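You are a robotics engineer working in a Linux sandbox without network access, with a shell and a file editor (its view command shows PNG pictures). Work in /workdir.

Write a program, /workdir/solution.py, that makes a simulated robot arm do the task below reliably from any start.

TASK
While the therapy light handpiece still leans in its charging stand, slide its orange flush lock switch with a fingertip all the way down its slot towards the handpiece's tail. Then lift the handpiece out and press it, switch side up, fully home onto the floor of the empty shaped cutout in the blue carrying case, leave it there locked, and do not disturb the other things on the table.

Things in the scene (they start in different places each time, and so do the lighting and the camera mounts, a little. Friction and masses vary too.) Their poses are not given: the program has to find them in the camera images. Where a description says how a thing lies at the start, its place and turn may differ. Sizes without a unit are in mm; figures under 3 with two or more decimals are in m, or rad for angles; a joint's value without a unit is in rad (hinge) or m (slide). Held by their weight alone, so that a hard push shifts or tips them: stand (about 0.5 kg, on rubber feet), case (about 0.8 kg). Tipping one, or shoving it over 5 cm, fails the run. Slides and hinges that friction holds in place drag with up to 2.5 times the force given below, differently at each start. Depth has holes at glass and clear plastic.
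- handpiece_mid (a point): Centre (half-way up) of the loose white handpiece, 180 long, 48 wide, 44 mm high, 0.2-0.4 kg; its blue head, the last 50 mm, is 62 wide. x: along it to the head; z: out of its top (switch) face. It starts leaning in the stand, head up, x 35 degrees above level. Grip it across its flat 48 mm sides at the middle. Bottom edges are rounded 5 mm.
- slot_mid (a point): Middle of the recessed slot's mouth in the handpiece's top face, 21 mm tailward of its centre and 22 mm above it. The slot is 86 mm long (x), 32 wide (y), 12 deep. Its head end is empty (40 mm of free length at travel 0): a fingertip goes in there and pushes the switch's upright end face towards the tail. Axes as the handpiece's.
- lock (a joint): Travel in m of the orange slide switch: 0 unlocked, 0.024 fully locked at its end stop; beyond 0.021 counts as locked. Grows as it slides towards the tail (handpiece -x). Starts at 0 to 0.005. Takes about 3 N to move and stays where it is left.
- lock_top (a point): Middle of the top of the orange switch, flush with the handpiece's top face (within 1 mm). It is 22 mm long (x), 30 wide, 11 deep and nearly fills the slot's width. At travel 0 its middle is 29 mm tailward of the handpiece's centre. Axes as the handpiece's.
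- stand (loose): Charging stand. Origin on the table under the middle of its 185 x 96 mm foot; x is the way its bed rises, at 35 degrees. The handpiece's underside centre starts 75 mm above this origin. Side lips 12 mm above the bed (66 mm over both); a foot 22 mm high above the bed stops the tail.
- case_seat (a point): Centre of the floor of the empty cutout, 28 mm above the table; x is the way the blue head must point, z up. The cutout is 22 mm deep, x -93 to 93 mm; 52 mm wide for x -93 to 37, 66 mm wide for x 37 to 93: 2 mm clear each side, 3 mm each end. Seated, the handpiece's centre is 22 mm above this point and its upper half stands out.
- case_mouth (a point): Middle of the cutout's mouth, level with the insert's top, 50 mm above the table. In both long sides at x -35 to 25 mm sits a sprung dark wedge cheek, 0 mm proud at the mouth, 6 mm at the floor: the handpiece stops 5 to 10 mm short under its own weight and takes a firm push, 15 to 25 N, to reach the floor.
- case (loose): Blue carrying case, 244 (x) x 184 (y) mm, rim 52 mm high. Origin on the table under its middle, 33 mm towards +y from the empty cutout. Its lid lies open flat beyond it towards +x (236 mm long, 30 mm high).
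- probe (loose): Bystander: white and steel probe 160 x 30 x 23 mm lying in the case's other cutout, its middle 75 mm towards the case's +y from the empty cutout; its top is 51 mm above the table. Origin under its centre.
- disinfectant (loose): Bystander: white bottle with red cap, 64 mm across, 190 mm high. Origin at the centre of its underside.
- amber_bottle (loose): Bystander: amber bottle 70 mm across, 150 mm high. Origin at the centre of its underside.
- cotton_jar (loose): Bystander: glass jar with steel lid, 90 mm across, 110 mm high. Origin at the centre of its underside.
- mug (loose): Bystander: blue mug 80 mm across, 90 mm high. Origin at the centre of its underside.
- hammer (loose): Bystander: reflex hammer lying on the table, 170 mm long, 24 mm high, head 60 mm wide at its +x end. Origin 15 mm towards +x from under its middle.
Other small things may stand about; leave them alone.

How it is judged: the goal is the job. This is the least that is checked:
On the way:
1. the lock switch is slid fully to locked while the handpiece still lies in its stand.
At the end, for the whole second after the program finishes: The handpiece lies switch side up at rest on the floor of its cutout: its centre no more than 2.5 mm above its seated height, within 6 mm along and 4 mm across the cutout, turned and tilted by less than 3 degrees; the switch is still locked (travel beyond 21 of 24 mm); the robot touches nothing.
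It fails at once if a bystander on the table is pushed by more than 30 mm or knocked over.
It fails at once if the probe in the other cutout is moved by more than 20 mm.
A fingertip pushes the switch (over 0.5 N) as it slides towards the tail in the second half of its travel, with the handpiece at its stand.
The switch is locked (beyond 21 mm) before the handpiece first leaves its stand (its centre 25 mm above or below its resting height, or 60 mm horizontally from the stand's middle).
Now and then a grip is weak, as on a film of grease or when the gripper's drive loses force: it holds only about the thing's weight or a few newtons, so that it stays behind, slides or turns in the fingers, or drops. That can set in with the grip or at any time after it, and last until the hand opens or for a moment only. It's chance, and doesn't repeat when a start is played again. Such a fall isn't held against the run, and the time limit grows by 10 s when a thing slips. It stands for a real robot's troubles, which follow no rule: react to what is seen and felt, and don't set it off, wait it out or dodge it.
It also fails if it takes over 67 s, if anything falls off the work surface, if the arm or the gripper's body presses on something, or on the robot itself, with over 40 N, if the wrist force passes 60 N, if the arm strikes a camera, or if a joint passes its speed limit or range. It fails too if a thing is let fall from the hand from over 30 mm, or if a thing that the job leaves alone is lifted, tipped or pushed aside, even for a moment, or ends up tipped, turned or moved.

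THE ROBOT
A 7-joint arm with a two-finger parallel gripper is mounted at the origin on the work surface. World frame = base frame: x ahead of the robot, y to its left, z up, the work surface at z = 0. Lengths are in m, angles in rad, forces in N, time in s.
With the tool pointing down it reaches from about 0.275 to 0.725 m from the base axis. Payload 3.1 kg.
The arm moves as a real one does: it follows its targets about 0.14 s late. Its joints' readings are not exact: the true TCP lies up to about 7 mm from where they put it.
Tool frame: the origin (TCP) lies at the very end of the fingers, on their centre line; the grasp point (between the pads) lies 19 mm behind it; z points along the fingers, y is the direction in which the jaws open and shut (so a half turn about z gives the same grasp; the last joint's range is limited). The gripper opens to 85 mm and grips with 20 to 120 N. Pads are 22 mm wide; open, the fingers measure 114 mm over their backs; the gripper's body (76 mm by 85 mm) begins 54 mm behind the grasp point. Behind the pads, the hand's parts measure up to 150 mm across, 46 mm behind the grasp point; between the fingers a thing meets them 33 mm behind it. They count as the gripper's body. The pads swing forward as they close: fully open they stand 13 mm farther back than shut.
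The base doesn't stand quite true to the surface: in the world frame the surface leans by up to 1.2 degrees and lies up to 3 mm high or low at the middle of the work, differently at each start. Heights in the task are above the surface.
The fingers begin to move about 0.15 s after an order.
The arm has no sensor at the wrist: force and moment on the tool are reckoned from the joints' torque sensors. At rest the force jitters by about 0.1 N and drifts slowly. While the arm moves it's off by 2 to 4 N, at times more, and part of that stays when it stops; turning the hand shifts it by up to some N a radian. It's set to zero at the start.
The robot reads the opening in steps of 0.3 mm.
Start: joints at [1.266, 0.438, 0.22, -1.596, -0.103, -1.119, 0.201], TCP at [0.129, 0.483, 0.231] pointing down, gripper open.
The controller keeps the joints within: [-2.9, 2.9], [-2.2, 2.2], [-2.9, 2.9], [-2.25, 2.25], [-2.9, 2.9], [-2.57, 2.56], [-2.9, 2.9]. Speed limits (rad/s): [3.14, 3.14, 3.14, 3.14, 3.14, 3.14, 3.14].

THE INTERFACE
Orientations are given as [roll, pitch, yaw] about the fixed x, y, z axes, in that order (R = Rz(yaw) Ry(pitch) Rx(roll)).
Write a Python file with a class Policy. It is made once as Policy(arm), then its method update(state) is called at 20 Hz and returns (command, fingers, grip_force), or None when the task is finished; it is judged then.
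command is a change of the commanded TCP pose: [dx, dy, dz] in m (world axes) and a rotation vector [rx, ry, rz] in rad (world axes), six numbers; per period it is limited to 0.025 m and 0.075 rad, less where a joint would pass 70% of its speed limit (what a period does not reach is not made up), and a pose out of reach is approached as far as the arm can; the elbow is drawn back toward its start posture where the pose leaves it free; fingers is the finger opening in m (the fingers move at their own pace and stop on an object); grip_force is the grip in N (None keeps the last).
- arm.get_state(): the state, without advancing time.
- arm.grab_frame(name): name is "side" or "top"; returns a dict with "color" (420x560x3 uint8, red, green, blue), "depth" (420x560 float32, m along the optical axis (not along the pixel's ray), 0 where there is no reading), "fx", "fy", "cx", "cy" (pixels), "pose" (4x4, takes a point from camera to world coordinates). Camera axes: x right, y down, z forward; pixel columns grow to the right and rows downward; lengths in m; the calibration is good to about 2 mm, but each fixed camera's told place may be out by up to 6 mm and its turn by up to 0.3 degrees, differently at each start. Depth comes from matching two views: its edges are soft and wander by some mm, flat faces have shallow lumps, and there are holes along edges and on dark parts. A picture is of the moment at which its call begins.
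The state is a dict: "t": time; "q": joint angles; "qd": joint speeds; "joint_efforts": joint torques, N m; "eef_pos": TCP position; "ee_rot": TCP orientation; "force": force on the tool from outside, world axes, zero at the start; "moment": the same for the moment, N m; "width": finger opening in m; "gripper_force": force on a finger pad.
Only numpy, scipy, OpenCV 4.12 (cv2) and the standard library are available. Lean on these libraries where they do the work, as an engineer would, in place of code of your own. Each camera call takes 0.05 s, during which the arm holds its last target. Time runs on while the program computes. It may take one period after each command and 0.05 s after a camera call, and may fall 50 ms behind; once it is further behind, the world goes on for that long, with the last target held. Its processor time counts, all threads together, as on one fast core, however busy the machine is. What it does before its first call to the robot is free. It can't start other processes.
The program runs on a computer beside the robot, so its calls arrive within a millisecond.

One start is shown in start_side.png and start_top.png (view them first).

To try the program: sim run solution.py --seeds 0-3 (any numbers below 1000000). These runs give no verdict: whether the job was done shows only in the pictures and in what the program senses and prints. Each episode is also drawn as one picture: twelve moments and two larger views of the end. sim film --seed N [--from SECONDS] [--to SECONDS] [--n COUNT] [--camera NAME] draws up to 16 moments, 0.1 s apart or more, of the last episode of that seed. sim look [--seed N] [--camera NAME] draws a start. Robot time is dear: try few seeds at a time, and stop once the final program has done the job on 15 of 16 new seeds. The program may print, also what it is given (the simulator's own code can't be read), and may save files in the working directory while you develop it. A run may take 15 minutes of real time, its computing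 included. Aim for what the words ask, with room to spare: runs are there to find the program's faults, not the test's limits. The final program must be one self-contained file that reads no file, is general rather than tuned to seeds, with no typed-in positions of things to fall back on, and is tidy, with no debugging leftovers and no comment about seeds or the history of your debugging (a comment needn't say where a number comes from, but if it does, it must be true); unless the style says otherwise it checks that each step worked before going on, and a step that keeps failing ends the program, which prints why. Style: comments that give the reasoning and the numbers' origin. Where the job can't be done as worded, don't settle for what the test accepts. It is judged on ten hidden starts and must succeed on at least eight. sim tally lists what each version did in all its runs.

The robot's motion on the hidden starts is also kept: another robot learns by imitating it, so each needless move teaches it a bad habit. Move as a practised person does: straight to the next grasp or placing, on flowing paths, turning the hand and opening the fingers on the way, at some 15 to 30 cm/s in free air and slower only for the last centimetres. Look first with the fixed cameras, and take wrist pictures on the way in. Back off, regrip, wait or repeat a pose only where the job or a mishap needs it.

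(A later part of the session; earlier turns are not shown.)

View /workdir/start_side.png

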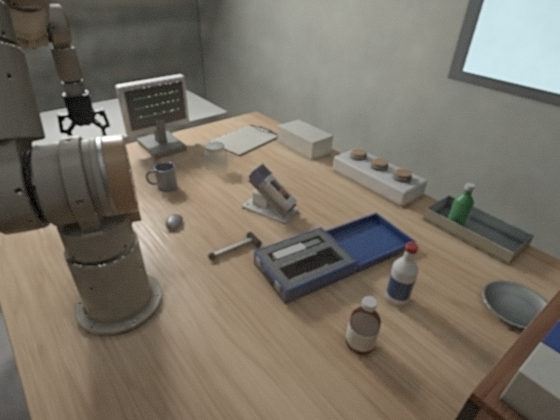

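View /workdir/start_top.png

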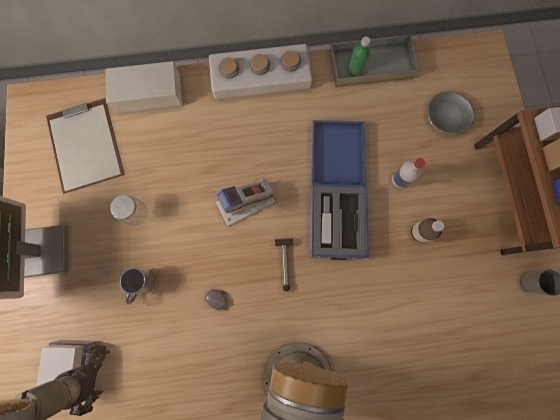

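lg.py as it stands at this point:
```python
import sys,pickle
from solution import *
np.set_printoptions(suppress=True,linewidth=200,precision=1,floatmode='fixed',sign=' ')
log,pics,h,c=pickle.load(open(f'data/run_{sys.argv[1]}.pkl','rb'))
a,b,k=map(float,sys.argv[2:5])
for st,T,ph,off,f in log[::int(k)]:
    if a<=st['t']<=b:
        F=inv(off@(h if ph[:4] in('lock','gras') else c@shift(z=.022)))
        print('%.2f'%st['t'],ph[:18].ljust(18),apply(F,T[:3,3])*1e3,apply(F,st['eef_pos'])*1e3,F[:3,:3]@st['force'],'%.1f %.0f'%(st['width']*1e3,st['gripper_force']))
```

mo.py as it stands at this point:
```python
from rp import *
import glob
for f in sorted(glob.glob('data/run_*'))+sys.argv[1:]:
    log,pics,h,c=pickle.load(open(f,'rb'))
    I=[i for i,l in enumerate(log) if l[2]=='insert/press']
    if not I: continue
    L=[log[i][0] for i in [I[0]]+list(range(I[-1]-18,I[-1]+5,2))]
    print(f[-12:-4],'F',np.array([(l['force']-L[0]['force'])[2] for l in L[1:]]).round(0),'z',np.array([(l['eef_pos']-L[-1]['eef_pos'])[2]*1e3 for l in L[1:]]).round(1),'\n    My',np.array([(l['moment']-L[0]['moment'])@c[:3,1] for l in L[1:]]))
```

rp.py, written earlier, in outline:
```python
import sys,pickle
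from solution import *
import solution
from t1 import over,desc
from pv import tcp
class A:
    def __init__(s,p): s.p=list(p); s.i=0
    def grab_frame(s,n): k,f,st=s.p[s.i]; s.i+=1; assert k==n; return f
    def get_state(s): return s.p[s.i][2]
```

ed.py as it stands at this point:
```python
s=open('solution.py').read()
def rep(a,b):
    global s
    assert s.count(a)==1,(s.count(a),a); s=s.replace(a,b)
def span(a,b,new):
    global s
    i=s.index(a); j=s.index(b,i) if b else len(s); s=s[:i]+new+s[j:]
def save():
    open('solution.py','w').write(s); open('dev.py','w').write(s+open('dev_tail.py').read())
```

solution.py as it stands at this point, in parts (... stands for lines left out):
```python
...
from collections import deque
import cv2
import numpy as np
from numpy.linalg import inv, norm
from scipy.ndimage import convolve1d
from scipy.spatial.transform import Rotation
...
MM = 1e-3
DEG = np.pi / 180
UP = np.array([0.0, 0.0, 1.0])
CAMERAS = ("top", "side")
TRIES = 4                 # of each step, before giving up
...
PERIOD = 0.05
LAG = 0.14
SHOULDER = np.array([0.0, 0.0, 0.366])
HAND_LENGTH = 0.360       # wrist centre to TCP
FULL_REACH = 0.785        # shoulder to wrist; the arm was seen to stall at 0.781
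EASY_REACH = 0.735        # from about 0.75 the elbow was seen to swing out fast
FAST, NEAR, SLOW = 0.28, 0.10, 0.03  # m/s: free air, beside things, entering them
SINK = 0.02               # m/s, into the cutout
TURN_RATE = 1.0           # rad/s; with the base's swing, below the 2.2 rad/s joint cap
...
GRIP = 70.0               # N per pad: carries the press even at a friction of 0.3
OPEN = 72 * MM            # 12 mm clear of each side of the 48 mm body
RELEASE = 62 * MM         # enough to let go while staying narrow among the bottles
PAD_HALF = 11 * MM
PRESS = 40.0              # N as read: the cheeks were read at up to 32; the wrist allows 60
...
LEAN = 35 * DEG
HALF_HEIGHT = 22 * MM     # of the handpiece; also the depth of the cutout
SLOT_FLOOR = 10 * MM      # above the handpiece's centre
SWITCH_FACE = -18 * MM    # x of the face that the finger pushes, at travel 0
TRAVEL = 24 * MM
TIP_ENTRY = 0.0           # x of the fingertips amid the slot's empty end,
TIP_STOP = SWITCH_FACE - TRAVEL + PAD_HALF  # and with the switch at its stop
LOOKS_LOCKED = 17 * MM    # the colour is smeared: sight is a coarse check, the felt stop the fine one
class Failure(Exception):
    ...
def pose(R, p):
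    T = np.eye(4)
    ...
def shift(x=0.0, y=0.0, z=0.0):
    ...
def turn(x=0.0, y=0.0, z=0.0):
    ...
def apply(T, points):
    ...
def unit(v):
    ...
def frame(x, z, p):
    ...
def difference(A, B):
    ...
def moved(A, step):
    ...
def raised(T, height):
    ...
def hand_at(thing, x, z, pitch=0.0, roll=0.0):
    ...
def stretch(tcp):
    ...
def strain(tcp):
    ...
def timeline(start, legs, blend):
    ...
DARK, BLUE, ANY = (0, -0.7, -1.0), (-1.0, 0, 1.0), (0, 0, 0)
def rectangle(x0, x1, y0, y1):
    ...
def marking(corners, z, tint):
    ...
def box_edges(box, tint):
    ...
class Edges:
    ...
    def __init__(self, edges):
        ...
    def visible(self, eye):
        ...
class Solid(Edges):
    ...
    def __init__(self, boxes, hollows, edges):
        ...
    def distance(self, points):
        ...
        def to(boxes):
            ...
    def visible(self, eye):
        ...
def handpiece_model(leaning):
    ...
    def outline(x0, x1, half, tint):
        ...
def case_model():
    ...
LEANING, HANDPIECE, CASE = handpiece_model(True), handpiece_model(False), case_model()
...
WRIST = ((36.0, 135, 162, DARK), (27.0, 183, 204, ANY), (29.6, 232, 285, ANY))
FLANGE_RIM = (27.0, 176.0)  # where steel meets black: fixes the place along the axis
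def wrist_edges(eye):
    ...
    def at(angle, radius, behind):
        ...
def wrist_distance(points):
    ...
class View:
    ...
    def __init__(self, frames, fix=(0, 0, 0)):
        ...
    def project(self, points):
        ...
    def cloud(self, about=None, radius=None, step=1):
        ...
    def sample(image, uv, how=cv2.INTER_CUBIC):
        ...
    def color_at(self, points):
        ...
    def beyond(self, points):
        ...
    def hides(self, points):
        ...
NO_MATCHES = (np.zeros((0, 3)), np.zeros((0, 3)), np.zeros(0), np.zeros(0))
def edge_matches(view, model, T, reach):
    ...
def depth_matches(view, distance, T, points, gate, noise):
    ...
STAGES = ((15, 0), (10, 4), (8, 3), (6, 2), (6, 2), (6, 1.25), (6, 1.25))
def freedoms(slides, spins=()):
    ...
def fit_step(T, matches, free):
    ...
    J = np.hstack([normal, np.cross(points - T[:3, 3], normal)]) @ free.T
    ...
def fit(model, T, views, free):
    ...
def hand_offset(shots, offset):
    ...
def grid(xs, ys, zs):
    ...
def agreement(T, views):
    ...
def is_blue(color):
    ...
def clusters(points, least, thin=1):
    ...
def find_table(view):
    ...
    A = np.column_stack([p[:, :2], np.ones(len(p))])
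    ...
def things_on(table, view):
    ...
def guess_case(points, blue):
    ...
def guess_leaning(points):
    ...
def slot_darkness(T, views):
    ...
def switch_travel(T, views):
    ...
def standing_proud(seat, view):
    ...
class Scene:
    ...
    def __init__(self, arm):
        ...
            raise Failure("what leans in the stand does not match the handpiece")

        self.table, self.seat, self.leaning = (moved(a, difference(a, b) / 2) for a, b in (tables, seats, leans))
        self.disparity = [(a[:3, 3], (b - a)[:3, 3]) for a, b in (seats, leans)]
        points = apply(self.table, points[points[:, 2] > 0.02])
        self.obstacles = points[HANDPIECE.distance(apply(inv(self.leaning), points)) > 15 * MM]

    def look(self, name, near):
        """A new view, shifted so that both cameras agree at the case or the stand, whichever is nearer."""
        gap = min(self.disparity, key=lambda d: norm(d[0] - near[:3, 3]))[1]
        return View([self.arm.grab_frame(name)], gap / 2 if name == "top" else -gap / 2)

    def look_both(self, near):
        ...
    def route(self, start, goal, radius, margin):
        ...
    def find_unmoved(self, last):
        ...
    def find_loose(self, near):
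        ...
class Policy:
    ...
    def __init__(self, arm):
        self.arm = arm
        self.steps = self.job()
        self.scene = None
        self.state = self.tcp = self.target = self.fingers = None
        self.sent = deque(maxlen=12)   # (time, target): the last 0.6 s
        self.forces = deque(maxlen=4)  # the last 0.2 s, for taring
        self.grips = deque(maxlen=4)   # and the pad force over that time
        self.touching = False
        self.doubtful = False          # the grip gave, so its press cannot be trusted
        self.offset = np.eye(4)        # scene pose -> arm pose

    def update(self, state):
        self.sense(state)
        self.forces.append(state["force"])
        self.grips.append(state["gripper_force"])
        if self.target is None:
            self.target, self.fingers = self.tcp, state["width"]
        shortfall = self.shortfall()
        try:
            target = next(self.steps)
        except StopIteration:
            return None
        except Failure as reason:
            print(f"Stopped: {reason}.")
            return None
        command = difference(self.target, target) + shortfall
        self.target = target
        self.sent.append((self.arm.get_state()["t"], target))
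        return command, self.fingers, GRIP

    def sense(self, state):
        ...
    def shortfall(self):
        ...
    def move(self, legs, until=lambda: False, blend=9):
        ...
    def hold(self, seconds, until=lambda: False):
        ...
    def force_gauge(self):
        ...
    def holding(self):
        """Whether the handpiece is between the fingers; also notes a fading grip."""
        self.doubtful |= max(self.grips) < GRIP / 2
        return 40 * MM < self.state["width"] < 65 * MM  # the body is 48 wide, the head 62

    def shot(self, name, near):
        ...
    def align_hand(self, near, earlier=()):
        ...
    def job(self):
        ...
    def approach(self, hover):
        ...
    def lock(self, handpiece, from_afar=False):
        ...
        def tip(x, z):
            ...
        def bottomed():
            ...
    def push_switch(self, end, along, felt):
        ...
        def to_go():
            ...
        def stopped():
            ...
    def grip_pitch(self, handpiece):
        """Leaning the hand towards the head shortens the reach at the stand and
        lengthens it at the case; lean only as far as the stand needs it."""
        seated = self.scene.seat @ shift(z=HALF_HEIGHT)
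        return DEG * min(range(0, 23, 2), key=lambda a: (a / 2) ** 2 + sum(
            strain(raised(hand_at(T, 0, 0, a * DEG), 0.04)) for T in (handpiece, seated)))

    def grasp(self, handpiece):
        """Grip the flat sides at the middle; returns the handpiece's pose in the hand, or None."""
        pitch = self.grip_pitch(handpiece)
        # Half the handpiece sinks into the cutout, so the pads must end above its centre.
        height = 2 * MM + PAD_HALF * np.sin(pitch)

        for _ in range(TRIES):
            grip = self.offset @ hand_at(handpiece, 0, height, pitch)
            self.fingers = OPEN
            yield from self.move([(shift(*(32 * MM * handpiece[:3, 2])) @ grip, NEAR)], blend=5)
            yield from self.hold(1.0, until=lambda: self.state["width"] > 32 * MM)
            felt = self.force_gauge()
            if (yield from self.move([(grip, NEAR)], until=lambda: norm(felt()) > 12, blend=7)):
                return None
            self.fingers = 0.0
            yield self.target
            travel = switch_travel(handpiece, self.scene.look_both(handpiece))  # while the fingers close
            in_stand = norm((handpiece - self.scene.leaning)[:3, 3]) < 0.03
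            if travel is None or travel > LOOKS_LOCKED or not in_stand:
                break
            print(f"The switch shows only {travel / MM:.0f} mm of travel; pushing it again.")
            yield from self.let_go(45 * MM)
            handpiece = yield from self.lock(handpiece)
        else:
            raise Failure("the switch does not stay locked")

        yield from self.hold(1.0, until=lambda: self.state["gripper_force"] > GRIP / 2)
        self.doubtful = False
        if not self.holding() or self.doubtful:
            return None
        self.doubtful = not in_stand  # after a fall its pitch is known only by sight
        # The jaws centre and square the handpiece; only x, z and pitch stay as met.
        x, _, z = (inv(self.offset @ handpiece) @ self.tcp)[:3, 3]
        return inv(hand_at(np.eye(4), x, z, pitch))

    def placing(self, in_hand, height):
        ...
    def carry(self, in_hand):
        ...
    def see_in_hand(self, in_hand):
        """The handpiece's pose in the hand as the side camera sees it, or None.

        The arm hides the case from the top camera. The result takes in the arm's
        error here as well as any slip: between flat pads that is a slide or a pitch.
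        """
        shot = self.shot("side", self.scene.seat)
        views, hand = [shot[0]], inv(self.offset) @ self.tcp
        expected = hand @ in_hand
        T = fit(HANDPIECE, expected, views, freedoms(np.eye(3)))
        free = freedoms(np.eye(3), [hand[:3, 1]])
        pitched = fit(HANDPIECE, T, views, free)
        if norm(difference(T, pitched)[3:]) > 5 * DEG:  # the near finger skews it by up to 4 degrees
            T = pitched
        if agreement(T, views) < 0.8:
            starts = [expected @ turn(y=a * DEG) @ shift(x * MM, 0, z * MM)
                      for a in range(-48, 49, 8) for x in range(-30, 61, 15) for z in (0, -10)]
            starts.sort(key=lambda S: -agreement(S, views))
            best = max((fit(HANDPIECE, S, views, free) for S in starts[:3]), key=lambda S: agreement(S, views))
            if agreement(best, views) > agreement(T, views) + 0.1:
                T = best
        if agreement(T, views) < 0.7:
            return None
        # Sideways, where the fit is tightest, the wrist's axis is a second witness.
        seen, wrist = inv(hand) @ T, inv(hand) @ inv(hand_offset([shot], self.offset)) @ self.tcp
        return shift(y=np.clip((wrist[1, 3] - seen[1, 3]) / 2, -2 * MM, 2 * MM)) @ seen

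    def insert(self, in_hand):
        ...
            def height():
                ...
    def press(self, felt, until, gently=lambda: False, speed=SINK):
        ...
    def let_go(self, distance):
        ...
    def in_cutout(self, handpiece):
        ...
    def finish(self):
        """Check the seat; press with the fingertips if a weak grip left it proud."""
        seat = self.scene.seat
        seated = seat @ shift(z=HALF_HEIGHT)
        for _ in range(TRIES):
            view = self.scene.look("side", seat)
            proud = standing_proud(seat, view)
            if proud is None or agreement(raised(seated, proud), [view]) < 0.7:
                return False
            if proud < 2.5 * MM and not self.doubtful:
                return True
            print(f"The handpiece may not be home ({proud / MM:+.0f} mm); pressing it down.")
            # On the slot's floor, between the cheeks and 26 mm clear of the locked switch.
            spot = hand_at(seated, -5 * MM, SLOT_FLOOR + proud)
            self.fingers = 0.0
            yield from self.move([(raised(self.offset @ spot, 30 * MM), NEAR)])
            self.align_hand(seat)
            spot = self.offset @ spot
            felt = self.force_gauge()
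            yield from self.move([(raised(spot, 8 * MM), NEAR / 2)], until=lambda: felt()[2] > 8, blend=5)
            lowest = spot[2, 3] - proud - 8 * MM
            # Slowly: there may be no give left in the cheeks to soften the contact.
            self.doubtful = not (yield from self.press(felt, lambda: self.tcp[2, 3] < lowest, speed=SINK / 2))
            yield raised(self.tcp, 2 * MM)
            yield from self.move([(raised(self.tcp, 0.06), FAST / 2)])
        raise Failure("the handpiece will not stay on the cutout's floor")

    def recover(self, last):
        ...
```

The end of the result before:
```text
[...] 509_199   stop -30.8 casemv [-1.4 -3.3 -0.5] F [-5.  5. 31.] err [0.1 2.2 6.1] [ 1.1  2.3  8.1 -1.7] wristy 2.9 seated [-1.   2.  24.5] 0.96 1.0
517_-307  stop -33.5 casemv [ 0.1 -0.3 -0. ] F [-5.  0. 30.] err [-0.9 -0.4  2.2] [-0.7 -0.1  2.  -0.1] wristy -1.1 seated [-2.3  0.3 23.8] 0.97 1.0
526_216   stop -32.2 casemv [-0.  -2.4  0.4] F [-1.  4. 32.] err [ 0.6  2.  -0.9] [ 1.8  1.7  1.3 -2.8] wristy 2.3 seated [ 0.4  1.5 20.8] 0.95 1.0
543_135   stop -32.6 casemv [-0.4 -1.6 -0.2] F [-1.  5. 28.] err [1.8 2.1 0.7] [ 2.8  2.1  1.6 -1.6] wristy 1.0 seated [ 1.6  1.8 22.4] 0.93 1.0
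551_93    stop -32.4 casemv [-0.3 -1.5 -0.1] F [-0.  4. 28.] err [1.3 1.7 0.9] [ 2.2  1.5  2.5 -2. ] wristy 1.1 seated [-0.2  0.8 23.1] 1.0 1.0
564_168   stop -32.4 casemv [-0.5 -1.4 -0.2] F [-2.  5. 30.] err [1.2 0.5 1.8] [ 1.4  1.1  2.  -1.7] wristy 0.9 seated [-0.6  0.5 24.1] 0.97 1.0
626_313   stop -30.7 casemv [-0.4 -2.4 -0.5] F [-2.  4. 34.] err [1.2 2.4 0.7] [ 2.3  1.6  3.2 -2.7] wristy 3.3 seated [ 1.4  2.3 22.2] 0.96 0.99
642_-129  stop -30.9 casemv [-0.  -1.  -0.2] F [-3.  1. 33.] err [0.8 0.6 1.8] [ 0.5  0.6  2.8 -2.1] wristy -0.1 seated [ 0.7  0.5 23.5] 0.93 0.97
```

```bash
cd /workdir; python3 lg.py 509_199 12.0 13.6 2; python3 mo.py | grep -v My; python3 - <<'E'
from rp import *
import glob
for f in sorted(glob.glob('data/run_*')):
    log,pics,h,c=pickle.load(open(f,'rb'))
    L=[l for l in log if l[2][:4]=='lock']; P=[l for l in L if 'push' in l[2]]
    print(f,'lock peak',round(max(norm(l[0]['force']) for l in L)),'floor' if any(l[2]=='lock/hold' for l in L) else '', 'z',[round(apply(inv(l[3]@h),l[0]['eef_pos'])[2]*1e3,1) for l in P[::4]],'qmax',np.abs([l[0]['q'] for l in log]).max(0))
E
```

```text
12.07 insert/press       [  1.5   3.4  15.2] [  1.5   3.2  19.0] [ 1.9  0.9 -1.6] 45.9 79
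12.17 insert/press       [  1.5   3.4  13.2] [  1.3   3.4  17.0] [ 2.2  1.3 -0.8] 45.9 79
12.27 insert/press       [  1.5   3.4  11.3] [  1.1   3.5  15.0] [ 1.9  2.0 -0.5] 45.9 79
12.37 insert/press       [ 1.5  3.4  9.6] [  1.0   3.2  13.2] [ 0.8  2.1  3.0] 46.2 79
12.47 insert/press       [ 1.5  3.4  8.1] [  1.0   3.0  11.6] [ 0.1  4.1  5.6] 46.2 79
12.57 insert/press       [ 1.4  3.5  6.7] [  1.0   3.0  10.0] [-0.7  4.6  7.4] 46.2 79
12.67 insert/press       [ 1.4  3.7  5.4] [ 1.1  2.9  8.6] [-0.1  5.6  9.2] 46.2 80
12.77 insert/press       [ 1.3  4.0  4.4] [ 0.8  2.9  7.5] [-2.5  6.3 13.8] 46.2 80
12.87 insert/press       [ 0.8  4.5  3.9] [ 0.7  2.8  6.8] [-4.4  6.7 19.4] 46.2 81
12.97 insert/press       [ 0.3  5.2  3.4] [ 0.5  2.7  6.1] [-4.7  7.1 24.3] 46.2 81
13.07 insert/let_go      [ 0.3  2.8  6.4] [ 0.3  2.8  5.4] [-4.4  7.2 29.7] 46.2 82
13.17 insert/let_go/move [ 0.3  2.8  7.4] [ 0.1  2.8  4.8] [-4.1  6.9 34.8] 46.2 83
13.27 insert/let_go/move [  0.3   2.8  13.5] [-0.9  2.9  3.0] [-1.7  1.5  1.0] 52.1 0
13.37 insert/let_go/move [  0.3   2.8  27.0] [-1.4  2.8  3.8] [-0.2  0.4 -0.4] 61.9 0
13.47 insert/let_go/move [  0.3   2.9  44.6] [-2.7  4.2 12.3] [ 0.0  1.5 -0.9] 61.9 0
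13.57 insert/let_go/move [  0.3   2.9  58.5] [-2.9  4.7 28.0] [-1.2  3.1 -0.3] 61.9 0
450_-238 F [20. 21. 22. 23. 24. 25. 26. 28. 31. 33. 39. 42.] z [4.  3.4 2.8 2.3 1.8 1.4 1.  0.7 0.4 0.2 0.  0. ] 
_509_199 F [ 2.  3.  5.  8.  9. 11. 14. 20. 25. 30. 36. 40.] z [13.3 11.3  9.3  7.7  6.   4.6  3.3  2.4  1.8  1.   0.3  0. ] 
517_-307 F [11. 13. 15. 17. 19. 20. 22. 25. 29. 29. 41. 44.] z [6.8 5.5 4.4 3.4 2.6 1.9 1.2 0.8 0.5 0.2 0.  0. ] 
_526_216 F [13. 15. 16. 18. 20. 21. 22. 24. 27. 32. 37. 41.] z [6.  5.  4.2 3.4 2.7 2.  1.3 0.8 0.4 0.1 0.  0. ] 
_543_135 F [10. 13. 14. 16. 17. 18. 20. 21. 22. 27. 36. 38.] z [6.9 5.6 4.6 3.7 2.8 2.1 1.4 0.9 0.3 0.1 0.  0. ] 
n_551_93 F [18. 19. 20. 21. 22. 23. 23. 24. 25. 27. 32. 38.] z [4.7 4.1 3.5 2.9 2.4 1.9 1.4 1.  0.5 0.1 0.  0. ] 
_564_168 F [12. 15. 17. 19. 21. 22. 23. 24. 25. 31. 39. 43.] z [7.2 5.7 4.5 3.5 2.7 2.  1.4 0.9 0.4 0.1 0.  0. ] 
_626_313 F [17. 18. 20. 22. 22. 24. 25. 26. 29. 33. 40. 49.] z [4.5 3.8 3.1 2.5 2.  1.5 1.  0.6 0.3 0.1 0.  0. ] 
642_-129 F [18. 20. 21. 22. 23. 24. 25. 27. 30. 33. 39. 41.] z [4.6 3.7 3.  2.4 1.9 1.4 1.  0.6 0.4 0.1 0.  0. ] 
data/run_450_-238.pkl lock peak 13  z [np.float64(16.6), np.float64(15.7), np.float64(14.2), np.float64(14.2), np.float64(14.2), np.float64(14.2), np.float64(14.2)] qmax [1.27 0.97 0.54 2.13 0.35 1.52 2.28]
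data/run_509_199.pkl lock peak 16  z [np.float64(13.3), np.float64(14.8), np.float64(14.8), np.float64(14.4), np.float64(14.4), np.float64(14.4), np.float64(14.4)] qmax [1.27 0.85 0.5  1.87 0.39 1.17 1.94]
data/run_517_-307.pkl lock peak 15  z [np.float64(18.4), np.float64(18.6), np.float64(14.9), np.float64(15.1), np.float64(15.1), np.float64(15.3), np.float64(15.7), np.float64(15.6)] qmax [1.27 1.19 0.98 2.12 0.57 1.96 2.47]
data/run_526_216.pkl lock peak 18  z [np.float64(12.5), np.float64(14.1), np.float64(14.3), np.float64(13.9), np.float64(13.9), np.float64(13.9), np.float64(13.9), np.float64(13.8)] qmax [1.27 0.92 0.53 1.84 0.33 1.19 1.85]
data/run_543_135.pkl lock peak 12  z [np.float64(12.7), np.float64(14.0), np.float64(14.6), np.float64(14.6), np.float64(14.6), np.float64(14.6), np.float64(14.6), np.float64(14.5)] qmax [1.27 0.89 0.43 1.88 0.59 1.12 1.81]
data/run_551_93.pkl lock peak 21  z [np.float64(12.9), np.float64(13.5), np.float64(14.4), np.float64(14.4), np.float64(14.4), np.float64(14.4), np.float64(14.3), np.float64(14.3)] qmax [1.27 0.88 0.46 1.91 0.54 1.12 1.86]
data/run_564_168.pkl lock peak 15  z [np.float64(12.5), np.float64(14.2), np.float64(14.8), np.float64(14.7), np.float64(14.7), np.float64(14.7), np.float64(14.7), np.float64(14.7)] qmax [1.27 0.78 0.48 1.85 0.49 1.12 1.73]
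data/run_626_313.pkl lock peak 13  z [np.float64(13.5), np.float64(13.7), np.float64(14.9), np.float64(14.9), np.float64(14.9), np.float64(15.0), np.float64(15.1)] qmax [1.27 1.02 0.67 1.73 0.31 1.28 1.57]
data/run_642_-129.pkl lock peak 13  z [np.float64(18.0), np.float64(18.1), np.float64(14.0), np.float64(14.6), np.float64(15.2), np.float64(15.3), np.float64(15.4)] qmax [1.27 1.14 0.82 1.98 0.28 1.67 1.95]
```

```bash
cd /workdir; python3 lg.py 509_199 7.4 8.4 1; cp old/run_500_-58.pkl old/run_60_15.pkl data/; python3 lg.py 500_-58 8.3 9.3 1;  python3 lg.py 60_15 12.6 13.3 1; rm data/run_500_-58.pkl data/run_60_15.pkl
```

```text
7.42 grasp/hold         [-0.0 -0.0  2.0] [ 1.1  0.9  2.1] [ 2.2 -1.6  0.6] 72.1 0
7.57 grasp/hold         [-0.0 -0.0  2.0] [ 0.9  0.0  1.8] [ 1.6 -2.0  1.2] 66.2 0
7.62 grasp/hold         [-0.0 -0.0  2.0] [ 1.1 -0.1  1.7] [ 1.6 -2.2  1.7] 59.1 0
7.67 grasp/hold         [-0.0 -0.0  2.0] [ 1.1  0.2  1.6] [ 1.9 -0.4  3.2] 51.7 1
7.72 carry/move         [  36.8  505.4   44.8] [  36.8  506.2   45.3] [-1.2 -0.1  3.5] 46.5 73
7.77 carry/move         [  36.8  505.4   45.2] [  37.1  506.2   45.3] [ 2.5 -7.0 14.5] 46.5 74
7.82 carry/move         [  36.8  505.4   46.3] [  37.1  506.2   45.3] [ 2.3 -3.6  9.9] 46.5 74
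7.87 carry/move         [  36.8  505.5   48.3] [  37.1  506.2   45.3] [ 2.4 -5.2 11.6] 46.5 74
7.92 carry/move         [  36.8  505.5   51.5] [  37.1  506.2   45.3] [ 2.3 -6.4 11.6] 46.5 74
7.97 carry/move         [  36.8  505.6   56.2] [  37.1  506.2   45.3] [ 2.3 -5.9 11.3] 46.5 74
8.02 carry/move         [  36.8  505.6   62.7] [  37.1  506.3   45.3] [ 2.2 -6.0  8.9] 46.5 74
8.07 carry/move         [  36.9  505.7   71.2] [  36.5  506.8   45.8] [ 3.3 -0.3 -3.1] 46.5 72
8.12 carry/move         [  36.9  505.7   81.4] [  34.4  507.7   48.7] [ 1.6  0.6 -3.0] 46.5 72
8.17 carry/move         [  36.8  504.9   92.4] [  33.2  507.8   54.2] [ 1.4  1.0 -3.4] 46.5 72
8.22 carry/move         [  36.7  502.5  103.0] [  32.1  507.5   61.7] [-0.3  0.9 -3.6] 47.4 22
8.27 carry/move         [  36.4  497.9  111.7] [  32.3  507.1   71.4] [-1.1  0.1 -3.0] 45.9 78
8.32 carry/move         [  35.9  490.5  117.8] [  33.8  506.2   82.5] [ 1.9  1.1 -2.7] 45.9 78
8.37 carry/move         [  35.2  480.6  121.1] [  35.0  504.8   93.3] [ 3.7 -0.7 -2.1] 45.9 78
8.30 grasp/hold         [ 0.0  0.0  1.0] [ 0.1 -0.3  0.8] [-0.9  4.8 -1.8] 51.7 0
8.35 carry/move         [ -95.0 -244.8   43.9] [ -94.4 -244.8   44.1] [-3.1  1.0 -0.1] 46.5 73
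8.40 carry/move         [ -95.0 -244.8   44.4] [ -94.4 -244.8   44.0] [-0.3 -5.6  9.7] 46.5 75
8.45 carry/move         [ -95.0 -244.8   45.5] [ -94.4 -244.8   44.0] [-1.0 -2.5  2.5] 46.5 74
8.50 carry/move         [ -95.1 -244.8   47.5] [ -94.5 -244.8   44.0] [-0.5 -3.5  7.6] 46.5 74
8.55 carry/move         [ -95.1 -244.8   50.6] [ -94.5 -244.7   43.8] [-0.8 -3.4  2.2] 46.5 74
8.60 carry/move         [ -95.2 -244.8   55.3] [ -94.7 -244.3   43.6] [-0.5 -0.7 -0.5] 47.1 39
8.65 carry/move         [ -95.3 -244.8   61.9] [ -94.8 -244.2   43.5] [-0.9 -0.8 -2.4] 47.4 30
8.70 carry/move         [ -95.4 -244.8   70.4] [ -95.3 -243.6   44.3] [-0.9  1.1 -6.3] 47.4 29
8.75 carry/move         [ -95.5 -244.8   80.6] [ -96.8 -242.8   47.7] [-1.2  0.2 -5.8] 47.4 28
8.80 carry/move         [ -95.5 -244.4   91.6] [ -97.6 -242.2   53.8] [-1.1  1.2 -5.0] 46.2 77
8.85 carry/move         [ -95.3 -243.3  102.2] [ -98.3 -241.2   61.8] [-0.1  1.9 -5.8] 46.2 77
8.90 carry/move         [ -94.5 -241.2  110.9] [ -98.2 -240.9   71.5] [ 0.9  1.1 -6.0] 46.2 77
8.95 carry/move         [ -93.3 -237.9  117.0] [ -97.1 -241.7   82.6] [-0.4  1.1 -5.8] 46.2 77
9.00 carry/move         [ -91.6 -233.4  120.4] [ -95.5 -242.7   93.8] [ 0.7  0.3 -5.2] 46.2 77
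9.05 carry/move         [ -89.5 -228.0  121.7] [ -93.7 -242.2  103.7] [-1.0 -1.7 -4.5] 46.2 77
9.10 carry/move         [ -87.2 -222.1  121.7] [ -91.0 -240.6  112.1] [ 1.5  0.3 -2.8] 46.2 77
9.15 carry/move         [ -84.8 -216.0  121.2] [ -90.5 -238.8  118.6] [-1.7 -0.3 -0.7] 46.2 77
9.20 carry/move         [ -82.4 -209.8  120.6] [ -88.8 -235.7  121.7] [-0.3 -1.7 -1.1] 46.2 77
9.25 carry/move         [ -80.0 -203.7  120.0] [ -87.2 -230.2  122.7] [-0.5 -1.3 -3.4] 46.2 77
9.30 carry/move         [ -77.6 -197.5  119.5] [ -85.5 -223.6  123.0] [ 0.0  0.7 -5.0] 46.2 77
12.61 grasp/hold         [ 0.0  0.0  1.0] [ 0.1 -0.1  1.3] [ 2.7 -0.2 -2.4] 66.2 0
12.66 grasp/hold         [ 0.0  0.0  1.0] [ 0.2 -0.0  1.2] [ 2.8  0.1 -2.3] 59.1 0
12.71 grasp/hold         [ 0.0  0.0  1.0] [ 0.4 -0.2  1.2] [ 2.0  0.7  4.3] 51.7 4
12.76 carry/move         [  50.9  279.5   43.9] [  51.9  279.0   44.8] [ 1.6  3.3 -0.8] 46.5 72
12.81 carry/move         [  50.9  279.5   44.4] [  52.1  279.1   44.7] [-0.2 -4.4 11.4] 46.5 74
12.86 carry/move         [  50.9  279.5   45.5] [  52.1  279.1   44.7] [-0.1 -5.3 11.2] 46.5 74
12.91 carry/move         [  50.8  279.5   47.5] [  52.1  279.1   44.7] [-0.0 -4.8 10.6] 46.5 74
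12.96 carry/move         [  50.8  279.5   50.6] [  52.1  279.1   44.7] [-0.1 -5.1 10.4] 46.5 74
13.01 carry/move         [  50.7  279.5   55.3] [  52.1  279.1   44.7] [-0.1 -4.8 10.9] 46.5 74
13.06 carry/move         [  50.7  279.4   61.9] [  52.1  279.1   44.7] [ 1.4 -2.2  3.9] 46.5 73
13.11 carry/move         [  50.6  279.4   70.4] [  50.9  279.6   45.3] [ 2.2  2.2 -5.7] 46.5 72
13.16 carry/move         [  50.4  279.2   80.6] [  49.7  280.2   48.5] [ 3.2  2.2 -5.5] 46.5 72
13.21 carry/move         [  50.1  278.4   91.6] [  49.1  280.6   54.4] [ 3.6  2.4 -4.3] 46.5 72
13.26 carry/move         [  49.6  276.4  102.1] [  47.5  281.3   62.0] [ 1.6  3.2 -5.1] 46.5 72
```

```bash
cd /workdir; mv data/run_* old/; python3 - <<'E'
from ed import *
rep("max(self.grips) < GRIP / 2",'self.state["gripper_force"] < FIRM_GRIP')
rep("        self.grips = deque(maxlen=4)   # and the pad force over that time\n","")
rep("""        self.grips.append(state["gripper_force"])\n""","")
rep('self.hold(1.0, until=lambda: self.state["gripper_force"] > GRIP / 2)','self.hold(0.4, until=lambda: self.state["gripper_force"] > FIRM_GRIP)  # closing time')
rep("OPEN = 72","FIRM_GRIP = 50.0          # N; below it, even for a moment, the handpiece may turn in the fingers\nOPEN = 72")
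rep("def look(self, name, near):","def look(self, name, near, frames=1):")
rep("View([self.arm.grab_frame(name)], gap / 2 if","View([self.arm.grab_frame(name) for _ in range(frames)], gap / 2 if")
rep('view = self.scene.look("side", seat)','view = self.scene.look("side", seat, frames=3)')
rep("""        return shift(y=np.clip((wrist[1, 3] - seen[1, 3]) / 2, -2 * MM, 2 * MM)) @ seen
""","""        sideways = np.clip((wrist[1, 3] - seen[1, 3]) / 2, -2 * MM, 2 * MM)
        # Compared with where the cheeks then centre it, both read about 1 mm too far off.
        towards_camera = np.sign(apply(inv(hand), views[0].eye)[1])
        return shift(y=sideways + 1 * MM * towards_camera) @ seen
""")
rep("""        \"\"\"Leaning the hand towards the head shortens the reach at the stand and
        lengthens it at the case; lean only as far as the stand needs it.\"\"\"""","""        \"\"\"How far to lean the hand towards the head when gripping.

        That shortens the reach at the stand and lengthens it at the case,
        so it leans only as far as the stand needs it.
        \"\"\"""")
rep("""        travel = switch_travel(handpiece, self.scene.look_both(handpiece))  # while the fingers close""","""        travel = switch_travel(handpiece, self.scene.look_both(handpiece))  # as the fingers close""")
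save()
E
sed -n '1,/^class Policy/p' solution.py | sed -n '1,60p;195,260p;335,560p'; awk 'length>118' solution.py; sim run dev.py --seeds 106-107 | grep -v drawn; python3 ev.py
```

```text
"""Lock the therapy handpiece in its stand, then press it home in its case.

The cameras' told places (6 mm, 0.3 deg) and the arm's readings (7 mm) are too
coarse for a cutout with 2 mm of clearance, so all fine alignment is relative:
the wrist is measured against the slot, and the held handpiece against the
cutout, in the same camera, whose error then cancels. Contacts end on force.

Poses are 4x4 matrices. A "scene" pose is where the cameras put a thing; adding
the measured hand-to-camera offset gives the arm's target. Sizes come from the
task description unless a comment says otherwise.
"""
from collections import deque

import cv2
import numpy as np
from numpy.linalg import inv, norm
from scipy.ndimage import convolve1d
from scipy.spatial.transform import Rotation

cv2.setNumThreads(1)  # every thread's processor time is charged

MM = 1e-3
DEG = np.pi / 180
UP = np.array([0.0, 0.0, 1.0])
CAMERAS = ("top", "side")
TRIES = 4                 # of each step, before giving up

# Arm. The two lengths are from a kinematic fit to the reported joints and TCP.
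PERIOD = 0.05
LAG = 0.14
SHOULDER = np.array([0.0, 0.0, 0.366])
HAND_LENGTH = 0.360       # wrist centre to TCP
FULL_REACH = 0.785        # shoulder to wrist; the arm was seen to stall at 0.781
EASY_REACH = 0.735        # from about 0.75 the elbow was seen to swing out fast
FAST, NEAR, SLOW = 0.28, 0.10, 0.03  # m/s: free air, beside things, entering them
SINK = 0.02               # m/s, into the cutout
TURN_RATE = 1.0           # rad/s; with the base's swing, below the 2.2 rad/s joint cap

# Hand.
GRIP = 70.0               # N per pad: carries the press even at a friction of 0.3
FIRM_GRIP = 50.0          # N; below it, even for a moment, the handpiece may turn in the fingers
OPEN = 72 * MM            # 12 mm clear of each side of the 48 mm body
RELEASE = 62 * MM         # enough to let go while staying narrow among the bottles
PAD_HALF = 11 * MM
PRESS = 40.0              # N as read: the cheeks were read at up to 32; the wrist allows 60

# Things.
LEAN = 35 * DEG
HALF_HEIGHT = 22 * MM     # of the handpiece; also the depth of the cutout
SLOT_FLOOR = 10 * MM      # above the handpiece's centre
SWITCH_FACE = -18 * MM    # x of the face that the finger pushes, at travel 0
TRAVEL = 24 * MM
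TIP_ENTRY = 0.0           # x of the fingertips amid the slot's empty end,
TIP_STOP = SWITCH_FACE - TRAVEL + PAD_HALF  # and with the switch at its stop
LOOKS_LOCKED = 17 * MM    # the colour is smeared: sight is a coarse check, the felt stop the fine one


class Failure(Exception):
    """A step that cannot be made to work; it ends the program."""

        super().__init__(edges)
        self.boxes, self.hollows = (np.reshape(b, (-1, 3, 2)) * MM for b in (boxes, hollows))

    def distance(self, points):
        """Signed distance to the surface."""
        def to(boxes):
            q = abs(points[:, None] - boxes.mean(2)) - np.ptp(boxes, axis=2) / 2
            return (norm(np.maximum(q, 0), axis=2) + np.minimum(q.max(2), 0)).min(1)
        return np.maximum(to(self.boxes), -to(self.hollows))

    def visible(self, eye):
        # Slab test on each line of sight, begun 28 mm along it so that an edge
        # in a shallow hollow is not hidden by the box that the hollow is cut in.
        ray = unit(eye - self.pieces[:, 1]) + 1e-9
        start = self.pieces[:, 1] + 28 * MM * ray
        t = (self.boxes - start[:, None, :, None]) / ray[:, None, :, None]
        hidden = (np.maximum(t.min(3).max(2), 0) < t.max(3).min(2)).any(1)
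        return super().visible(eye) & ~hidden


def handpiece_model(leaning):
    """The handpiece as it leans in its stand at the start, or locked and in full view."""
    # The bottom edges' 5 mm rounding pulls the outline in by about 1.5 mm each way.
    def outline(x0, x1, half, tint):
        upper = [e for e in box_edges((x0, x1, -half, half, -17, 22), tint) if e[1][2] > 0]
        lower = [e for e in box_edges((x0 + 1.5, x1 - 1.5, 1.5 - half, half - 1.5, -20.5, 22), tint) if e[1][2] < 0]
        return [e for e in upper + ([] if leaning else lower) if max(abs(e[0][0] - 40), abs(e[1][0] - 40)) > 2]

    # The pictures show a dark slot floor between white walls: the dark patch
    # ends at the mouth on the near side and at the foot of the wall on the far side.
    free = -18 if leaning else -42
    mouth = marking(rectangle(-64, 22, -16, 16), 22, DARK)
    foot = marking(rectangle(free, 22, -16, 16), 10, DARK)[:3]
    slot = ([(a, b, n, UP, n, DARK) for a, b, n, *_ in mouth]
            + [(a, b, n, UP, -n, DARK) for a, b, n, *_ in foot])
    # The top's near edges show by their shading, and balance the far ones.
    near = [(a, b, n, UP, n, ANY) for a, b, n, *_ in marking(rectangle(-90, 40, -24, 24), 22, ANY) if n[0] > -0.5]
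    neck = marking([(40, 24), (40, -24)], 22, BLUE)
    return Solid([(-90, 90, -24, 24, -22, 22), (40, 90, -31, 31, -22, 22)], [(free, 22, -16, 16, 10, 60)],
                 outline(-90, 40, 24, ANY) + outline(40, 90, 31, BLUE) + slot + near + neck)


def case_model():
    """The case about its case_seat point."""
    cutout = [(-93, -26), (37, -26), (37, -33), (93, -33), (93, 33), (37, 33), (37, 26), (-93, 26)]
    return Solid([(-122, 122, -59, 125, -28, 22)], [(-93, 93, -26, 26, 0, 60), (37, 93, -33, 33, 0, 60)],
                 marking(cutout, 22, DARK) + marking(rectangle(-122, 122, -59, 125), 24, ANY))


LEANING, HANDPIECE, CASE = handpiece_model(True), handpiece_model(False), case_model()

# The wrist is round about the tool's axis. Measured in the camera pictures, in mm
# (radius, from and to behind the TCP, tint): black coupling, steel flange, grey tube.
WRIST = ((36.0, 135, 162, DARK), (27.0, 183, 204, ANY), (29.6, 232, 285, ANY))
FLANGE_RIM = (27.0, 176.0)  # where steel meets black: fixes the place along the axis


def wrist_edges(eye):
    """Outline of the wrist as seen from `eye` (tool frame), and the flange's rim."""
    facing = np.arctan2(eye[1], eye[0])

    def at(angle, radius, behind):
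        return np.array([radius * np.cos(facing + angle), radius * np.sin(facing + angle), -behind])

    sides = [(at(a, r, near), at(a, r, far), -at(a, 1, 0), UP, -UP, tint)
             for r, near, far, tint in WRIST for a in (-np.pi / 2, np.pi / 2)]
    pieces, tint = apply(T, model.pieces[use]), model.tint[use]
    mid, uv = pieces[:, 1], view.project(pieces)[0]
    across = unit(uv[:, 2] - uv[:, 0])[:, ::-1] * [1, -1]
    inward = view.project(mid + model.inward[use] @ T[:3, :3].T * MM)[0] - uv[:, 1]
    across *= np.copysign(1, (across * inward).sum(1))[:, None]

    # Colour change over one pixel, every quarter pixel across the edge.
    s = np.arange(-reach - 0.75, reach + 0.76, 0.25)
    profile = view.sample(view.color, uv[:, :, None] + s[:, None] * across[:, None, None]).mean(1)
    # Squaring undoes the gamma, which otherwise makes bright parts look larger.
    profile = profile ** 2 / (2 * profile.mean((1, 2), keepdims=True) + 2)
    change, s = profile[:, 4:] - profile[:, :-4], s[2:-2]
    g = np.where(tint.any(1)[:, None], (change * tint[:, None]).sum(2), norm(change, axis=2))
    peaks = g[:, 1:-1] * (g[:, 1:-1] >= g[:, :-2]) * (g[:, 1:-1] > g[:, 2:])
    score = peaks * np.exp(-(s[1:-1] / reach) ** 2)
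    best = score.argmax(1) + 1
    a, b, c = (g[np.arange(len(g)), best + i] for i in (-1, 0, 1))
    pixels = s[best] + 0.125 * (c - a) / np.maximum(2 * b - a - c, 1e-6)

    normal = unit(np.cross(pieces[:, 2] - pieces[:, 0], mid - view.eye))
    pixels_per_mm = ((view.project(mid + normal * MM)[0] - uv[:, 1]) * across).sum(1)
    miss = pixels / pixels_per_mm
    weight = np.minimum(b / 25, 1) / (1 + (miss / reach) ** 2) / MM ** 2
    ok = (score.max(1) > 5) & ~view.hides(mid)  # pixel noise is about 2 levels
    return mid[ok], normal[ok], miss[ok] * MM, weight[ok]


def depth_matches(view, distance, T, points, gate, noise):
    """Like edge_matches, for depth points within `gate` of a surface that faces the camera."""
    local = apply(inv(T), points)
    miss = distance(local)
    near = abs(miss) < gate
    points, local, miss = points[near], local[near], miss[near]
    normal = unit(np.column_stack([distance(local + e) - miss for e in np.eye(3) * 1e-6])) @ T[:3, :3].T
    # The depth picture wanders sideways, which matters the more the more a surface slants.
    facing = (normal * unit(view.eye - points)).sum(1)
    weight = np.minimum(facing / 0.75, 1) ** 4 / (1 + (2 * miss / gate) ** 2) / noise ** 2
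    ok = facing > 0.3
    return points[ok], normal[ok], miss[ok], weight[ok]


# Narrowing searches: (depth gate in mm, edge reach in pixels).
STAGES = ((15, 0), (10, 4), (8, 3), (6, 2), (6, 2), (6, 1.25), (6, 1.25))


def freedoms(slides, spins=()):
    return np.array([np.r_[a, 0, 0, 0] for a in slides] + [np.r_[0, 0, 0, a] for a in spins])


def fit_step(T, matches, free):
    """One damped Gauss-Newton step of the pose along the given freedoms."""
    points, normal, miss, weight = map(np.concatenate, zip(*matches))
    J = np.hstack([normal, np.cross(points - T[:3, 3], normal)]) @ free.T
    damping = free @ np.diag([1 / 0.004 ** 2] * 3 + [1 / 0.04 ** 2] * 3) @ free.T
    return moved(T, np.linalg.solve(J.T @ (J * weight[:, None]) + damping, J.T @ (weight * miss)) @ free)


def fit(model, T, views, free):
    """Refine a pose: the lumpy depth pulls it in, the crisp colour edges finish it."""
    clouds = [view.cloud(T[:3, 3], 0.19, step=2)[0] for view in views]
    clouds = [p[model.distance(apply(inv(T), p)) < 30 * MM] for p in clouds]
    for gate, reach in STAGES:
        matches = [depth_matches(v, model.distance, T, p, gate * MM, 4 * MM) for v, p in zip(views, clouds)]
        T = fit_step(T, matches + [edge_matches(v, model, T, reach) for v in views], free)
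    return T


def hand_offset(shots, offset):
    """Refine the shift from scene poses to arm poses, from shots of (view, TCP as read).

    The fingers are often hidden, so it is the wrist that is looked for.
    """
    parts = [(view, tcp, view.cloud(apply(tcp, np.array([0, 0, -0.21])), 0.1)[0],
              wrist_edges(apply(inv(tcp), view.eye))) for view, tcp in shots]
    back = inv(offset)
    for gate, reach in STAGES[:1] + STAGES:
        matches = []
        for view, tcp, cloud, outline in parts:
            # Four times as many points as in fit(), on the same lumps: twice the noise.
            matches.append(depth_matches(view, wrist_distance, back @ tcp, cloud, gate * MM, 8 * MM))
            edges = edge_matches(view, outline, back @ tcp, reach)
            if len(edges[0]) >= 6:  # fewer are strays along whatever hides the wrist
                matches.append(edges)
        back = fit_step(back, matches, freedoms(np.eye(3)))
    return inv(back)


def grid(xs, ys, zs):
    """All combinations of the given coordinates (mm), as points in m."""
    return np.stack(np.meshgrid(xs, ys, zs, indexing="ij"), -1).reshape(-1, 3) * MM


def agreement(T, views):
    """Share of the handpiece's unhidden skin that the depth finds where pose T puts it."""
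    xs, across = np.arange(-81, 82, 6), (-9, 0, 9)  # away from the depth's soft edges
    flat, sides = grid(xs, across, (-22, 22)), grid(xs, (-24, 24), across)
    flat = flat[(flat[:, 2] < 0) | (abs(flat[:, 0] + 10 * MM) > 34 * MM)]  # not over the open slot
    sides[sides[:, 0] > 40 * MM, 1] *= 31 / 24
    ends = grid((-90, 90), across, across)
    points = apply(T, np.vstack([flat, sides, ends]))
    normal = unit(np.vstack([flat * [0, 0, 1], sides * [0, 1, 0], ends * [1, 0, 0]])) @ T[:3, :3].T
    gap = np.concatenate([v.beyond(points)[(normal * unit(v.eye - points)).sum(1) > 0.3] for v in views])
    return np.sum(abs(gap) < 10 * MM) / max(np.sum(gap > -10 * MM), 50)  # 50: about a third of one view's


def is_blue(color):
    return (color[:, 2] > 1.25 * color[:, 0]) & (color[:, 2] > 1.15 * color[:, 1]) & (color[:, 2] > 25)


def clusters(points, least, thin=1):
    """Indices of groups of points that touch on a 5 mm ground grid, less parts under `thin` cells wide."""
    if len(points) < least:
        return []
    cells = tuple(((points[:, :2] - points[:, :2].min(0)) / (5 * MM)).astype(int).T)
    mask = np.zeros(np.max(cells, axis=1) + 1, np.uint8)
    mask[cells] = 1
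    mask = cv2.morphologyEx(mask, cv2.MORPH_OPEN, np.ones((thin, thin), np.uint8))
    label = cv2.connectedComponents(mask)[1][cells]
    return [np.flatnonzero(label == k) for k in np.flatnonzero(np.bincount(label) >= least) if k]


def find_table(view):
    """The work surface's frame, from a trimmed plane fit ahead of the robot."""
    p = view.cloud(step=3)[0]
    p = p[(abs(p[:, 0] - 0.5) < 0.25) & (abs(p[:, 1]) < 0.42) & (abs(p[:, 2]) < 0.03)]
    A = np.column_stack([p[:, :2], np.ones(len(p))])
    keep = np.ones(len(p), bool)
    for tolerance in (10, 6, 4, 4, 4):
        plane = np.linalg.lstsq(A[keep], p[keep, 2], rcond=None)[0]
        keep = abs(A @ plane - p[:, 2]) < tolerance * MM
    return frame([1, 0, 0], np.array([-plane[0], -plane[1], 1]), [0, 0, plane[2]])


def things_on(table, view):
    """Points (table frame) and colours of what stands within reach, up to the tallest bottle."""
    p, color = view.cloud()
    p = apply(inv(table), p)
    radius = np.hypot(p[:, 0], p[:, 1])
    keep = (radius > 0.2) & (radius < 1.05) & (p[:, 0] > 0) & (p[:, 2] > -0.01) & (p[:, 2] < 0.2)
    return p[keep], color[keep]


def guess_case(points, blue):
    """case_seat, roughly: a 244 x 184 mm plateau 51 mm high with the blue lid beyond one end."""
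    plateau = points[abs(points[:, 2] - 0.051) < 0.008]
    lid = points[blue | (abs(points[:, 2] - 0.022) < 0.008)]  # its walls tell even if glare hides the blue
    options = []
    for group in clusters(plateau, 800, thin=3):
        (x, y), size, angle = cv2.minAreaRect(plateau[group, :2].astype(np.float32))
        if abs(max(size) - 0.244) < 0.03 and abs(min(size) - 0.184) < 0.03:
            for quarter in range(4):
                T = shift(x, y) @ turn(z=(angle + 90 * quarter) * DEG)
                q = apply(inv(T), lid)
                options.append((np.sum((abs(q[:, 0] - 0.24) < 0.11) & (abs(q[:, 1]) < 0.09)), T))
    if not options:
        raise Failure("the case is not to be seen")
    return max(options, key=lambda o: o[0])[1] @ shift(0, -0.033, 0.028)


def guess_leaning(points):
    """The leaning handpiece, roughly: the group that best fits a ramp whose head is above 135 mm."""
    points = points[points[:, 2] > 0.068]  # clear of the case
    options = []
    for group in clusters(points, 200):
        p = points[group]
        head, body = p[p[:, 2] > 0.135], p[p[:, 2] < 0.135]
        if min(len(head), len(body)) > 30:
            dx, dy, _ = head.mean(0) - body.mean(0)
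            T = (shift(*head.mean(0)[:2], 0.075) @ turn(z=np.arctan2(dy, dx)) @ shift(-0.035)
                 @ turn(y=-LEAN) @ shift(z=HALF_HEIGHT))
            fits = abs(HANDPIECE.distance(apply(inv(T), p))) < 10 * MM
            options.append((fits.sum() - (~fits).sum(), T))
    if not options:
        raise Failure("the handpiece is not to be seen in its stand")
    return max(options, key=lambda o: o[0])[1]


def slot_darkness(T, views):
    """Brightness of the slot over that of the white top face: low if T has the right side up."""
    slot = apply(T, grid(np.arange(-55, 15, 5), (-6, 0, 6), [22]))
    white = apply(T, grid((-82, -74, 31), (-12, 0, 12), [22]))
    ratios = [1.0]
    for view in views:
        dark, bright = (view.color_at(p)[~view.hides(p), 2] for p in (slot, white))
        if unit(view.eye - T[:3, 3]) @ T[:3, 2] > 0.35 and len(dark) > 10 and len(bright) > 2:
            ratios.append(np.percentile(dark, 30) / max(np.median(bright), 1))
    return min(ratios)


def switch_travel(T, views):
    """The switch's travel from the centroid of its colour, or None if no camera sees it."""
    xs = np.arange(-72, -12, 1.0)
    points = apply(T, grid(xs, (-6, 0, 6), [22]))
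    readings = []
    for view in views:
        color = view.color_at(points).reshape(len(xs), -1, 3).mean(1)
        orange = color[:, 0] - color[:, 1]
        if np.ptp(orange) > 10 and not view.hides(points).any():
            middle = np.average(xs, weights=np.maximum(orange - (orange.max() + orange.min()) / 2, 0))
            # From the head's side the switch's 11 mm deep end face shows as well.
            sight = apply(inv(T), view.eye)
            readings.append((-29 - middle + 5.5 * max(sight[0] / sight[2], 0)) * MM)
    return np.mean(readings) if readings else None


def standing_proud(seat, view):
    """How far the handpiece lies above its seated height, or None if it is not in the cutout.

    Its top is compared with the insert's top round it, so the depth's slow errors cancel.
    """
    x, y, z = apply(inv(seat), view.cloud(seat[:3, 3], 0.16)[0]).T / MM
    top = (abs(y) < 18) & (((x > -84) & (x < -48)) | ((x > 28) & (x < 84))) & (z > 36) & (z < 62)
    insert = (abs(x) < 112) & (y > -52) & (y < 30) & ((y < -40) | (abs(x) > 101)) & (abs(z - 22) < 8)
    if min(top.sum(), insert.sum()) < 25:
        return None
    return (np.median(z[top]) - np.median(z[insert])) * MM - HALF_HEIGHT


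class Scene:
    """What the first look found, and the means to look again."""

    def __init__(self, arm):
        self.arm = arm
        self.first = top, side = [View([arm.grab_frame(name) for _ in range(2)]) for name in CAMERAS]
        tables = [find_table(view) for view in self.first]
        points, color = things_on(tables[0], top)
seed 106: ran (16.61 s, 0.06 s of it while the program computed)
  peaks (forces smoothed over 0.04 s; joint_speed as a share of its limit): {'wrist_N': 43.55, 'joint_speed': 0.36}
  printed:
    t 3.4 offset [-3.9, 1.5, 4.5]
    travel [None, np.float64(0.023466910039391515)]
    t 11.4 inhand [0.8, -0.0, 1.6, -180.0, 0.0, 0.0] [0.7, -4.8, 1.0, 0.0, 0.0, -0.0]
    proud 0.0003249456087326859
    Done: the handpiece is locked and seated in its cutout.
    log 626_313 [626.1, 312.8, 92.3, -1.1, -35.4, 102.3] [596.5, -333.6, 20.0, 0.6, -0.8, 2.4]
seed 107: ran (16.07 s, 0.07 s of it while the program computed)
  peaks (forces smoothed over 0.04 s; joint_speed as a share of its limit): {'wrist_N': 38.31, 'joint_speed': 0.43}
  printed:
    t 3.2 offset [-1.7, 1.1, 5.3]
    travel [None, np.float64(0.02369044657074344)]
    t 10.7 inhand [-0.3, -0.0, 2.1, -180.0, 0.0, 0.0] [-0.9, -5.1, 1.7, 0.0, 0.0, -0.0]
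    proud -0.0014942389728599369
    Done: the handpiece is locked and seated in its cutout.
    log 526_216 [526.3, 216.3, 87.9, 0.5, -34.5, 104.1] [566.2, -271.9, 27.5, -0.5, 0.4, 12.4]
2 run
526_216   stop -32.2 casemv [-0.3 -1.6  0. ] F [-1.  5. 32.] err [ 1.   2.3 -0.9] [ 2.1  2.2  1.1 -2.7] wristy 2.6 seated [ 0.3  1.8 21.6] 0.95 0.99
626_313   stop -31.4 casemv [-0.4 -2.2 -0.6] F [-2.  4. 33.] err [ 1.1  2.9 -0.1] [ 2.6  2.3  2.5 -2.8] wristy 3.4 seated [ 1.4  2.7 22.2] 0.95 1.0
```

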